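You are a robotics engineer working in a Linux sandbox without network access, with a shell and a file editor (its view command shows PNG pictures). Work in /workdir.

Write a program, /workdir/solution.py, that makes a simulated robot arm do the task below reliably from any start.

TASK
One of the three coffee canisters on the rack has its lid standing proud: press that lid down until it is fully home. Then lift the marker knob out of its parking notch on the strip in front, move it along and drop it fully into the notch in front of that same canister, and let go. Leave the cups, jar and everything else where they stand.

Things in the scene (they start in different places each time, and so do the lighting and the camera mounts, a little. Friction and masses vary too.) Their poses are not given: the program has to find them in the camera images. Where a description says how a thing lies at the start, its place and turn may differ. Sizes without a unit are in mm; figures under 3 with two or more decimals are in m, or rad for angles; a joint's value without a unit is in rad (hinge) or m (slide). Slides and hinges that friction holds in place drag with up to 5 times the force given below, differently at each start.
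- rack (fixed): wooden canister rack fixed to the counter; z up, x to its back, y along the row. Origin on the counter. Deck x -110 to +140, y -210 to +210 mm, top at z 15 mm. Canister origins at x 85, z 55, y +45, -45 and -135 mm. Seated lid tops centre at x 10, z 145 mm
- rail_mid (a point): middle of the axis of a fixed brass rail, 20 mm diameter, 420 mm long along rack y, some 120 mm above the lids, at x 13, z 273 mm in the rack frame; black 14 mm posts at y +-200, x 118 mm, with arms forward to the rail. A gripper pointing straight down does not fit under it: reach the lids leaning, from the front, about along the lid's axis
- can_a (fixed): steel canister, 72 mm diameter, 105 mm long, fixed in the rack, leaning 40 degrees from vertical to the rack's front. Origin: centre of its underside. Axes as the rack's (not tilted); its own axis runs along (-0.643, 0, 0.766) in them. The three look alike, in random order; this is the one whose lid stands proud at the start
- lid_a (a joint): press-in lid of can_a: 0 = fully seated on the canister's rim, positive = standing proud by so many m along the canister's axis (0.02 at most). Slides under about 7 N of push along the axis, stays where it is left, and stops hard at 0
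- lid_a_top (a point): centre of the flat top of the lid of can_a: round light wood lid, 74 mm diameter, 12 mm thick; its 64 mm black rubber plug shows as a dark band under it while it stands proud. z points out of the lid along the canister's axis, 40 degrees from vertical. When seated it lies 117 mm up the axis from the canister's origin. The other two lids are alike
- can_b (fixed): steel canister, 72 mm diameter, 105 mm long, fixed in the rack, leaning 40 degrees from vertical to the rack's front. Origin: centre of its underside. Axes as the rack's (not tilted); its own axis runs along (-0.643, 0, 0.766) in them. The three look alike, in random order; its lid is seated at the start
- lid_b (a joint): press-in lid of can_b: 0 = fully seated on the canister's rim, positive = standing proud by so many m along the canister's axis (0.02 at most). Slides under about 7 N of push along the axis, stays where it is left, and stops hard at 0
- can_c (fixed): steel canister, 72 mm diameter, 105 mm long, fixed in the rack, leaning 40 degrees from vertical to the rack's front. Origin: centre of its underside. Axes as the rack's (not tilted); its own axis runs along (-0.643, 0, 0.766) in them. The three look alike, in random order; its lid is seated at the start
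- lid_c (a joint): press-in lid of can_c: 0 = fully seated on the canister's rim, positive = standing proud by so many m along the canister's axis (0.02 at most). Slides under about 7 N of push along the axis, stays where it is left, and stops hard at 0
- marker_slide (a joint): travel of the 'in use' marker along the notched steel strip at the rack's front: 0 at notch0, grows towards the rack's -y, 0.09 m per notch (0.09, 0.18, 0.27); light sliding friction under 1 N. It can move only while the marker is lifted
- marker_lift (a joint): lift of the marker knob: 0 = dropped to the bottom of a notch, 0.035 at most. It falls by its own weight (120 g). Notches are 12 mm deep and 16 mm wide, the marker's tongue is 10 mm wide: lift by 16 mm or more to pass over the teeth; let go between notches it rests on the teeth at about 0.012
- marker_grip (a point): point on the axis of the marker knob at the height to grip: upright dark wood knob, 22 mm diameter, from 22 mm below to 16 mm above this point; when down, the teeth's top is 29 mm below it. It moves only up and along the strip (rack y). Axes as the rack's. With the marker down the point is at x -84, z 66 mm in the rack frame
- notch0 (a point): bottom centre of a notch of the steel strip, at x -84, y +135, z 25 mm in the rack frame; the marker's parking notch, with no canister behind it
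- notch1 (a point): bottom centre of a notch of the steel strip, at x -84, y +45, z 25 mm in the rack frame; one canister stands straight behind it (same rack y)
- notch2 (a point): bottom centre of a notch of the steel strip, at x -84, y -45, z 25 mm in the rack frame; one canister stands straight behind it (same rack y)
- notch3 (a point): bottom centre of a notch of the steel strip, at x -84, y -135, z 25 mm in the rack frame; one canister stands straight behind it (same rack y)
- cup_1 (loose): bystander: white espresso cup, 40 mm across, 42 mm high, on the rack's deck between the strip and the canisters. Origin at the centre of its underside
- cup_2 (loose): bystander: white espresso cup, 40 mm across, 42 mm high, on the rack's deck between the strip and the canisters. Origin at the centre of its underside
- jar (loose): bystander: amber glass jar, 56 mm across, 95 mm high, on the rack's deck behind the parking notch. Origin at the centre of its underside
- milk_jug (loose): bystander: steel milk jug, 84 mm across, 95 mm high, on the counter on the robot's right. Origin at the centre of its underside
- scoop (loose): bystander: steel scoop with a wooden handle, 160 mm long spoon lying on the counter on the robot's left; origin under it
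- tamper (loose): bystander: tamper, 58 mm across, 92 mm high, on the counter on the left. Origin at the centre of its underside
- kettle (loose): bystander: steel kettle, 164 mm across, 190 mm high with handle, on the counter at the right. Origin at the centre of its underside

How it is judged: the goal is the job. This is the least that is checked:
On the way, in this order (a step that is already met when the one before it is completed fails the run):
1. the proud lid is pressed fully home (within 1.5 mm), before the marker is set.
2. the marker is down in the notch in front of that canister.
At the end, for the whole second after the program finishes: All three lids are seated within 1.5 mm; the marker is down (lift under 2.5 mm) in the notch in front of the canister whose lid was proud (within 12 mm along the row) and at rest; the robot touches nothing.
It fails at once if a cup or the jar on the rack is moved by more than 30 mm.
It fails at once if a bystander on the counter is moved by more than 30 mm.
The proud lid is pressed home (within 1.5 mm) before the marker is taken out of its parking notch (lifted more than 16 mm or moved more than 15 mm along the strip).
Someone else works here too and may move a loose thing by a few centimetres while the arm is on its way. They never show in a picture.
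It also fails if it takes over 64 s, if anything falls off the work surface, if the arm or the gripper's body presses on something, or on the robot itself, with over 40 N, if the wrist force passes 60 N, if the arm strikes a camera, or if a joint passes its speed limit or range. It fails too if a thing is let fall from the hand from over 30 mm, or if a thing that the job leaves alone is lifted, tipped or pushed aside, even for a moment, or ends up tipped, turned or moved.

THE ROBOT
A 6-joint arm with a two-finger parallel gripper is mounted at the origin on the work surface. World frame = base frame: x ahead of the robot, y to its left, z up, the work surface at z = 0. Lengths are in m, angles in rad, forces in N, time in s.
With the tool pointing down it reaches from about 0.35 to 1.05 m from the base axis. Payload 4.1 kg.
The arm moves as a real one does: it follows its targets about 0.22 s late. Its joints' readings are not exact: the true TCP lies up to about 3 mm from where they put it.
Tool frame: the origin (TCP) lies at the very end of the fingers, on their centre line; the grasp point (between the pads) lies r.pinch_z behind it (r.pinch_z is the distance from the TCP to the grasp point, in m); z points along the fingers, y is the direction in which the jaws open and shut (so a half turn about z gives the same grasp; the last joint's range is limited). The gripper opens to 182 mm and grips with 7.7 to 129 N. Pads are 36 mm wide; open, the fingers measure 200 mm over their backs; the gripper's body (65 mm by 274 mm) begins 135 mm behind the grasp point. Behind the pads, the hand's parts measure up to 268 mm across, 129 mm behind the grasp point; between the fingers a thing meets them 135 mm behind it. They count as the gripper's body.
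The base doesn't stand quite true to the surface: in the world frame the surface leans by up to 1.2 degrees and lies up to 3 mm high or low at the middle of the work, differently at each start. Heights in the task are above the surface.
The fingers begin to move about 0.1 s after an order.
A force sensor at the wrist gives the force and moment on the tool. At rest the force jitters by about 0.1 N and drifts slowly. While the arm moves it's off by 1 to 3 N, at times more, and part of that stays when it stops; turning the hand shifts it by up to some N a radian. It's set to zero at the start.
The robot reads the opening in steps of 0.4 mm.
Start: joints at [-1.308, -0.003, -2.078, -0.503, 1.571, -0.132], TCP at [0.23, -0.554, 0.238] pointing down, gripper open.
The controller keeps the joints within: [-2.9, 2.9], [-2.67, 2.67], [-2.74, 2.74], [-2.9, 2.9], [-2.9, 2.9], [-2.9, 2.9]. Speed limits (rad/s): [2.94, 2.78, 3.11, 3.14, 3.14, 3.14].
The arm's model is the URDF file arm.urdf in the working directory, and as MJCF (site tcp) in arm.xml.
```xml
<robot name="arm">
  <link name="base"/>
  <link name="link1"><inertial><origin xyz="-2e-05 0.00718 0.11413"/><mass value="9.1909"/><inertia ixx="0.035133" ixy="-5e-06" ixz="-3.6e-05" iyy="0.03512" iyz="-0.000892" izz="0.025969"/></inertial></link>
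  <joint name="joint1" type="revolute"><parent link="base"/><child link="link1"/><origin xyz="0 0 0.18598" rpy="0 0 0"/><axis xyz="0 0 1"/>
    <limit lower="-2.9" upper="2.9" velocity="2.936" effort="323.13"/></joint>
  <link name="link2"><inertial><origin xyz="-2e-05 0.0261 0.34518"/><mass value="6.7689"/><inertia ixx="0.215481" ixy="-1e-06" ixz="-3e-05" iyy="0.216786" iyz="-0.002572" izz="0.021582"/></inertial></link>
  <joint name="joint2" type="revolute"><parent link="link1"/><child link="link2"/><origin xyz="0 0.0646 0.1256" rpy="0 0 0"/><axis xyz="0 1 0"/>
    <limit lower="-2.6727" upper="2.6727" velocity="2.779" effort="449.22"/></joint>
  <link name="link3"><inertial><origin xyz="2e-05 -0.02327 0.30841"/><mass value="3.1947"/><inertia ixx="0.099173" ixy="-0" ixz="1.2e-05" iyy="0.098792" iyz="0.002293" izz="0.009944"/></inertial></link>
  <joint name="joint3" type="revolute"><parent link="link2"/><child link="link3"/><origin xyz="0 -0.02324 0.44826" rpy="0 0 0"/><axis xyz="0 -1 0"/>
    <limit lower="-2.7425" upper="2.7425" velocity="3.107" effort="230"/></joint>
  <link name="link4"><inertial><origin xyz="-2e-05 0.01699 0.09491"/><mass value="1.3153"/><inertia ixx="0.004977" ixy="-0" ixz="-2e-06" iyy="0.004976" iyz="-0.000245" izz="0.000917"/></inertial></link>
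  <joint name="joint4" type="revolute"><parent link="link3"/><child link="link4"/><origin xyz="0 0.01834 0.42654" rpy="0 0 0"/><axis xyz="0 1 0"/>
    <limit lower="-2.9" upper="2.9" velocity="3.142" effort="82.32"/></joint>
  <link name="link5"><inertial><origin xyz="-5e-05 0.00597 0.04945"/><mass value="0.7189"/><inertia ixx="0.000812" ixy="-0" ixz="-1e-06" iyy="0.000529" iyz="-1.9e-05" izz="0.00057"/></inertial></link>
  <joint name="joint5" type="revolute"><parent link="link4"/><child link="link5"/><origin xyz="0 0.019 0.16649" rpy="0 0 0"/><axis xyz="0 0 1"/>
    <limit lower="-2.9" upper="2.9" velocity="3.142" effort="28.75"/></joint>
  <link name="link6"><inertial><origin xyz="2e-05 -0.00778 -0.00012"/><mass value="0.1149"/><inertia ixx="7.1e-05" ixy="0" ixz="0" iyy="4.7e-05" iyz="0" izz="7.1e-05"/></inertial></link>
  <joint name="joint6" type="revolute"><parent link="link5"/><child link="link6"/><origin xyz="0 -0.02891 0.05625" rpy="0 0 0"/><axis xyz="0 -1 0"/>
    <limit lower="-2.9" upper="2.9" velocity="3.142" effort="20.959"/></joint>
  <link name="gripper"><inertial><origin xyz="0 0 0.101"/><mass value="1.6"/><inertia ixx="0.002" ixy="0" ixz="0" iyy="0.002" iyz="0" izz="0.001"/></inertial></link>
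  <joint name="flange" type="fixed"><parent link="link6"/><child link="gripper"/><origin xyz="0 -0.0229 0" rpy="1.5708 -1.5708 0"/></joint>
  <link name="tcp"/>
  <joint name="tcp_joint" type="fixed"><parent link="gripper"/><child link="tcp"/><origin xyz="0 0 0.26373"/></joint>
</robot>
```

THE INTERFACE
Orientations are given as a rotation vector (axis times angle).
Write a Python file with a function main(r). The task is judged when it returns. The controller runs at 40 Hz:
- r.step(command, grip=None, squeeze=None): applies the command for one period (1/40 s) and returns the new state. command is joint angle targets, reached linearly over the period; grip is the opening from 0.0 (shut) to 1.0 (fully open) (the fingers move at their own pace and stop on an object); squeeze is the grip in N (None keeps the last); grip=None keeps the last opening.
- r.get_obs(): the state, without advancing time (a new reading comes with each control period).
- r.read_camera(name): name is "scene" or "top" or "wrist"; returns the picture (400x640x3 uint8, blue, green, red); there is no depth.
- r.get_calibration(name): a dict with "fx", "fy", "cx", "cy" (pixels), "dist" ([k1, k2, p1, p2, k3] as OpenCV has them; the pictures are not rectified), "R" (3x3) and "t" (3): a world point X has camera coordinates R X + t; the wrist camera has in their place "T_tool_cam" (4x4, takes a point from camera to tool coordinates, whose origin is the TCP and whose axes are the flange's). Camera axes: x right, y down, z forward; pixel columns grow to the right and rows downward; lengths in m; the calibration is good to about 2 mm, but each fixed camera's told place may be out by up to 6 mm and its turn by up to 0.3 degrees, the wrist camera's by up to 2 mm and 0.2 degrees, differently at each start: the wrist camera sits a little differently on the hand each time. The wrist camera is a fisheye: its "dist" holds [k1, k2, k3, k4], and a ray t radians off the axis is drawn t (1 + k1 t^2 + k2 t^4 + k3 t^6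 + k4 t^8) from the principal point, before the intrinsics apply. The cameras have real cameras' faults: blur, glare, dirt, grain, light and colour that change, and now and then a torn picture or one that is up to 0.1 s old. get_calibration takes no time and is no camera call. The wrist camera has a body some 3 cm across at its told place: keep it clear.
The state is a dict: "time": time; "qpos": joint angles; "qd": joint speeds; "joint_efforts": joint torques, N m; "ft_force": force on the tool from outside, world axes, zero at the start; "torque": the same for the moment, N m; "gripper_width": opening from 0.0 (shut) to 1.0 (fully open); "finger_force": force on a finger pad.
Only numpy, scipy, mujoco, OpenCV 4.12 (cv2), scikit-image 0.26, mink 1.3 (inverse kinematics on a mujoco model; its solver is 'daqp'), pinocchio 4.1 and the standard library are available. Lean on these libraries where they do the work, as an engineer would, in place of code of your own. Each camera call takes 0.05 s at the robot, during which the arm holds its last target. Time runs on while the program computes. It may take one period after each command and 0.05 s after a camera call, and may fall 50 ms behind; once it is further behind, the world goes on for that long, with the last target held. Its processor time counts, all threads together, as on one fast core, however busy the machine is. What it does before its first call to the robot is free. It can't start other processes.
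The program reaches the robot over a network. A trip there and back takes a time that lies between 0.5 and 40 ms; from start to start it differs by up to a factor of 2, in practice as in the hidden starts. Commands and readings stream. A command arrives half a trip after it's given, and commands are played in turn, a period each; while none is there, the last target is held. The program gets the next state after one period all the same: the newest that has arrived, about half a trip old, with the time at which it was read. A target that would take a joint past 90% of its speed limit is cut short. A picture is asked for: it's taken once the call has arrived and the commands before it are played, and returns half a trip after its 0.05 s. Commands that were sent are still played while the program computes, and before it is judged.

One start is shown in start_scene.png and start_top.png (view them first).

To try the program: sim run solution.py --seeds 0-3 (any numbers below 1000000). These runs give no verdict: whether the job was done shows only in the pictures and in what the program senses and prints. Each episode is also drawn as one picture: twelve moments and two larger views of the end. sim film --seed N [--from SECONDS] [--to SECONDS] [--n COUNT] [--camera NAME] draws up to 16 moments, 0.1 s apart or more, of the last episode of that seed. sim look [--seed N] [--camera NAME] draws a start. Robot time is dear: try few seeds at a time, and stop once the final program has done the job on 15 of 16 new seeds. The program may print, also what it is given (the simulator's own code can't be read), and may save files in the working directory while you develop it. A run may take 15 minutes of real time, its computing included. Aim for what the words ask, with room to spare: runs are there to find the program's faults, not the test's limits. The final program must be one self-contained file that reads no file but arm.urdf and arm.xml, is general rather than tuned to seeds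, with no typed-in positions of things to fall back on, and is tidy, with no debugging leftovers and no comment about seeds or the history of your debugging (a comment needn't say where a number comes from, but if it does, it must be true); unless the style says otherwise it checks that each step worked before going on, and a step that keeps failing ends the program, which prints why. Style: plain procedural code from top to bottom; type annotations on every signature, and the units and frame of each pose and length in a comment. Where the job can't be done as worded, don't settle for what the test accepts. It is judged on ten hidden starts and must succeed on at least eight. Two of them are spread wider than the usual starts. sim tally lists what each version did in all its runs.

```bash
cd /workdir; ls -la; cat arm.xml; sim --help; nproc
```

View /workdir/start_scene.png

View /workdir/start_top.png

```text
total 608
drwxr-xr-x  3 agent agent   4096 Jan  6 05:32 .
drwxr-xr-x 23 root  root    4096 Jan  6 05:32 ..
-rw-r--r--  1 agent agent   3058 Jan  1  1970 arm.urdf
-rw-r--r--  1 agent agent   2097 Jan  1  1970 arm.xml
drwxr-xr-x  2 agent agent   4096 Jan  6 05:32 pics
-rw-r--r--  1 agent agent 290908 Jan  1  1970 start_scene.png
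-rw-r--r--  1 agent agent 304165 Jan  1  1970 start_top.png
<mujoco model="arm">
  <compiler angle="radian" eulerseq="XYZ"/>
  <worldbody>
    <body name="link1" pos="0 0 0.18598" euler="0 0 0">
      <joint name="joint1" axis="0 0 1" range="-2.9 2.9" armature="11.9"/>
      <inertial pos="-2e-05 0.00718 0.11413" mass="9.1909" fullinertia="0.035133 0.03512 0.025969 -5e-06 -3.6e-05 -0.000892"/>
      <body name="link2" pos="0 0.0646 0.1256" euler="0 0 0">
        <joint name="joint2" axis="0 1 0" range="-2.6727 2.6727" armature="20.3"/>
        <inertial pos="-2e-05 0.0261 0.34518" mass="6.7689" fullinertia="0.215481 0.216786 0.021582 -1e-06 -3e-05 -0.002572"/>
        <body name="link3" pos="0 -0.02324 0.44826" euler="0 0 0">
          <joint name="joint3" axis="0 -1 0" range="-2.7425 2.7425" armature="6.98"/>
          <inertial pos="2e-05 -0.02327 0.30841" mass="3.1947" fullinertia="0.099173 0.098792 0.009944 -0 1.2e-05 0.002293"/>
          <body name="link4" pos="0 0.01834 0.42654" euler="0 0 0">
            <joint name="joint4" axis="0 1 0" range="-2.9 2.9" armature="0.504"/>
            <inertial pos="-2e-05 0.01699 0.09491" mass="1.3153" fullinertia="0.004977 0.004976 0.000917 -0 -2e-06 -0.000245"/>
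            <body name="link5" pos="0 0.019 0.16649" euler="0 0 0">
              <joint name="joint5" axis="0 0 1" range="-2.9 2.9" armature="0.152"/>
              <inertial pos="-5e-05 0.00597 0.04945" mass="0.7189" fullinertia="0.000812 0.000529 0.00057 -0 -1e-06 -1.9e-05"/>
              <body name="link6" pos="0 -0.02891 0.05625" euler="0 0 0">
                <joint name="joint6" axis="0 -1 0" range="-2.9 2.9" armature="0.114"/>
                <inertial pos="2e-05 -0.00778 -0.00012" mass="0.1149" fullinertia="7.1e-05 4.7e-05 7.1e-05 0 0 0"/>
                <body name="gripper" pos="0 -0.0229 0" euler="1.5708 -1.5708 0">
                  <inertial pos="0 0 0.101" mass="1.6" diaginertia="0.002 0.002 0.001"/>
                  <site name="tcp" pos="0 0 0.26373"/>
                </body>
              </body>
            </body>
          </body>
        </body>
      </body>
    </body>
  </worldbody>
</mujoco>usage: sim [-h] {run,look,film,tally} ...

positional arguments:
  {run,look,film,tally}

options:
  -h, --help            show this help message and exit
4
```

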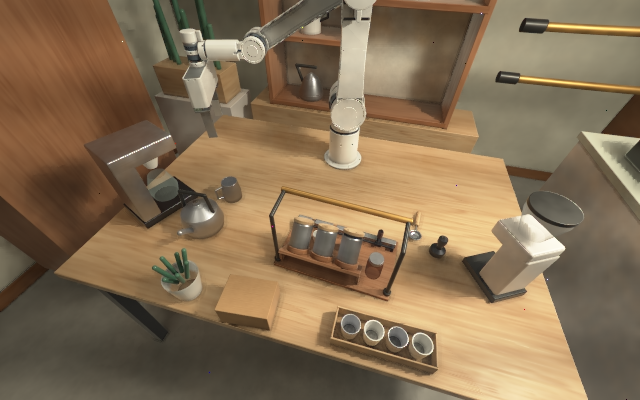

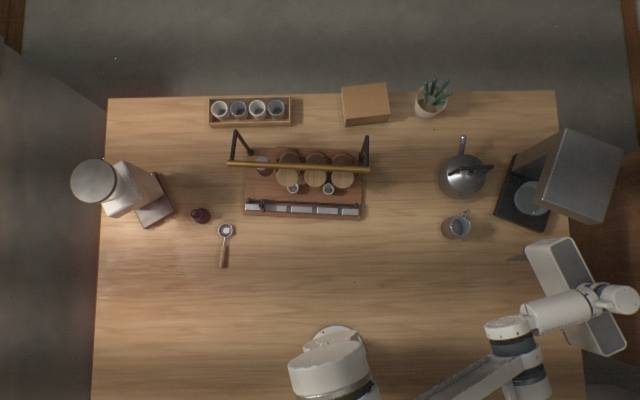

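```bash
cd /workdir; for c in run look film tally; do sim $c --help; done; ls pics; for s in 1 2 3 4 5 6; do sim look --seed $s --camera top; done; sim look --seed 1 --camera wrist; python3 -V
```

```text
usage: sim run [-h] [--seeds SEEDS] [--film] program

positional arguments:
  program

options:
  -h, --help     show this help message and exit
  --seeds SEEDS
  --film
usage: sim look [-h] [--seed SEED] [--camera CAMERA]

options:
  -h, --help       show this help message and exit
  --seed SEED
  --camera CAMERA
usage: sim film [-h] [--seed SEED] [--from START] [--to STOP] [--n N]
                [--camera CAMERA]

options:
  -h, --help       show this help message and exit
  --seed SEED
  --from START
  --to STOP
  --n N
  --camera CAMERA
usage: sim tally [-h] [program]

positional arguments:
  program

options:
  -h, --help  show this help message and exit
picture: /workdir/pics/look_1.png
picture: /workdir/pics/look_2.png
picture: /workdir/pics/look_3.png
picture: /workdir/pics/look_4.png
picture: /workdir/pics/look_5.png
picture: /workdir/pics/look_6.png
picture: /workdir/pics/look_7.png
Python 3.13.15
```

```bash
cd /workdir; python3 -c "
import cv2,numpy as np
im=[cv2.imread(f'pics/look_{i}.png') for i in range(1,8)]
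print([i.shape for i in im])
im=[cv2.resize(i,(640,400)) for i in im]
cv2.imwrite('m.png',np.vstack([np.hstack(im[0:2]),np.hstack(im[2:4]),np.hstack(im[4:6])]))"
```

View /workdir/m.png

View /workdir/pics/look_7.png

```text
[(400, 640, 3), (400, 640, 3), (400, 640, 3), (400, 640, 3), (400, 640, 3), (400, 640, 3), (400, 640, 3)]
```

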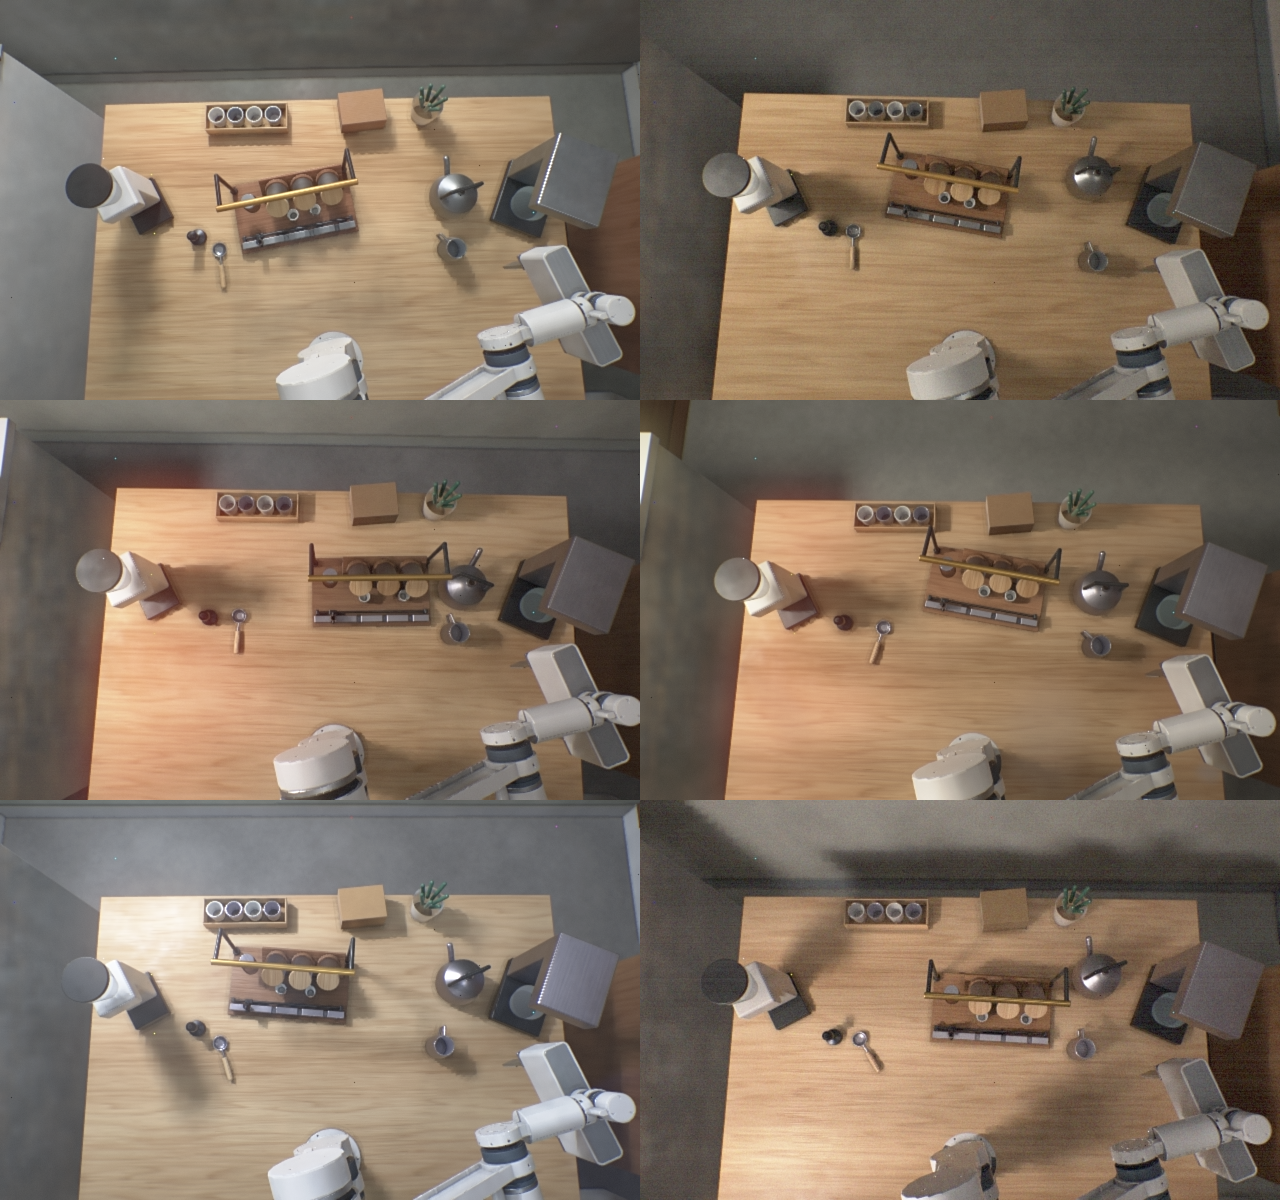

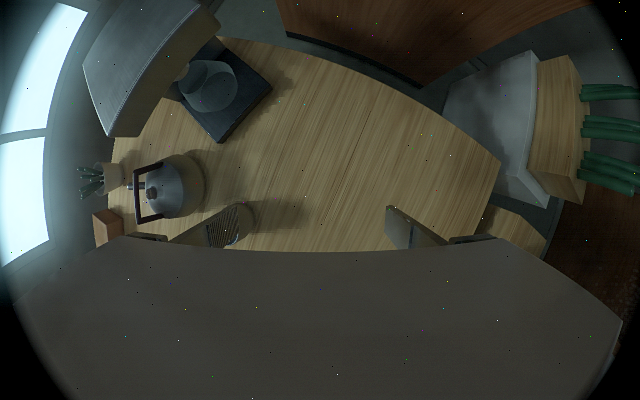

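```bash
cd /workdir; mkdir -p d; cat > p0.py <<'E'
import pickle,time,numpy as np
def main(r):
    np.set_printoptions(precision=4,suppress=True)
    D={}
    for c in ('top','scene','wrist'):
        D[c]=([r.read_camera(c) for _ in range(3)],r.get_calibration(c)); print(c,D[c][1])
    print(r.get_obs(),r.pinch_z,[a for a in dir(r) if a[0]!='_'])
    pickle.dump(D,open('d/s_%d.pkl'%int(time.time()*1000),'wb'))
E
sim run p0.py --seeds 1-2; ls d pics
```

```text
seed 1: ran (1.95 s)
  peaks (forces smoothed over 0.04 s; joint_speed as a share of its limit): {'wrist_N': 0.04, 'joint_speed': 0.0}
  printed:
    top {'fx': 392.13, 'fy': 391.63, 'cx': 325.23, 'cy': 207.35, 'dist': array([-0.0497,  0.0605,  0.0004,  0.0007, -0.0203]), 'R': array([[-0.02  , -0.9998, -0.0026],
           [-0.9902,  0.0202, -0.1379],
           [ 0.1379, -0.0001, -0.9904]]), 't': array([0.0378, 0.5228, 1.3388])}
    scene {'fx': 273.99999999999994, 'fy': 273.99999999999994, 'cx': 319.5, 'cy': 199.5, 'dist': array([-0.0076,  0.0103,  0.    ,  0.    ,  0.    ]), 'R': array([[-0.1695,  0.9855,  0.0091],
           [ 0.6844,  0.1243, -0.7184],
           [-0.7091, -0.1156, -0.6956]]), 't': array([ 0.0463, -0.2302,  1.476 ])}
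    wrist {'fx': 213.0, 'fy': 213.1, 'cx': 319.5, 'cy': 199.5, 'dist': array([-0.0129, -0.0052,  0.    ,  0.    ]), 'T_tool_cam': array([[ 0.0001, -0.9783, -0.2071,  0.0744],
           [ 1.    ,  0.0002, -0.0003,  0.0096],
           [ 0.0003, -0.2071,  0.9783, -0.2434],
           [ 0.    ,  0.    ,  0.    ,  1.    ]])}
    {'time': 0.6417, 'qpos': array([-1.3085, -0.0029, -2.0784, -0.5032,  1.5708, -0.1315]), 'qd': array([-0.0004, -0.0006,  0.0006, -0.0012,  0.001 ,  0.    ]), 'joint_efforts': array([  0.4402, -45.6766,  28.7241,  -6.4551,   0.0347,  -0.0066]), 'ft_force': array([-0.0264,  0.1276,  0.1355]), 'torque': array([-0.0003,  0.004 , -0.001 ]), 'finger_force': 0.0, 'gripper_width': 1.0001976284584981} 0.0115 ['MotionError', 'get_calibration', 'get_obs', 'pinch_z', 'read_camera', 'step']
seed 2: ran (1.94 s)
  peaks (forces smoothed over 0.04 s; joint_speed as a share of its limit): {'wrist_N': 0.02, 'joint_speed': 0.0}
  printed:
    top {'fx': 392.13, 'fy': 391.63, 'cx': 325.23, 'cy': 207.35, 'dist': array([-0.0497,  0.0605,  0.0004,  0.0007, -0.0203]), 'R': array([[ 0.0144, -0.9998,  0.0118],
           [-0.988 , -0.0161, -0.1536],
           [ 0.1538, -0.0094, -0.9881]]), 't': array([0.0023, 0.5288, 1.3344])}
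    scene {'fx': 273.99999999999994, 'fy': 273.99999999999994, 'cx': 319.5, 'cy': 199.5, 'dist': array([-0.0076,  0.0103,  0.    ,  0.    ,  0.    ]), 'R': array([[-0.2137,  0.9769, -0.0027],
           [ 0.7011,  0.1514, -0.6968],
           [-0.6803, -0.1508, -0.7173]]), 't': array([ 0.0975, -0.2467,  1.4954])}
    wrist {'fx': 213.0, 'fy': 213.1, 'cx': 319.5, 'cy': 199.5, 'dist': array([-0.0129, -0.0052,  0.    ,  0.    ]), 'T_tool_cam': array([[ 0.0001, -0.9783, -0.2071,  0.0744],
           [ 1.    ,  0.0002, -0.0003,  0.0096],
           [ 0.0003, -0.2071,  0.9783, -0.2434],
           [ 0.    ,  0.    ,  0.    ,  1.    ]])}
    {'time': 0.6333, 'qpos': array([-1.3085, -0.003 , -2.0784, -0.5032,  1.5708, -0.1315]), 'qd': array([ 0.0002,  0.0006,  0.0001, -0.0025, -0.0005, -0.0028]), 'joint_efforts': array([ -0.3223, -45.1403,  41.9029,  -6.4702,   0.0042,   0.0066]), 'ft_force': array([0.0252, 0.1572, 0.0047]), 'torque': array([-0.0056,  0.0027,  0.0021]), 'finger_force': 0.0, 'gripper_width': 1.0001976284584981} 0.0115 ['MotionError', 'get_calibration', 'get_obs', 'pinch_z', 'read_camera', 'step']
2 run
d:
s_1799213605080.pkl
s_1799213605159.pkl

pics:
look_1.png
look_2.png
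look_3.png
look_4.png
look_5.png
look_6.png
look_7.png
```

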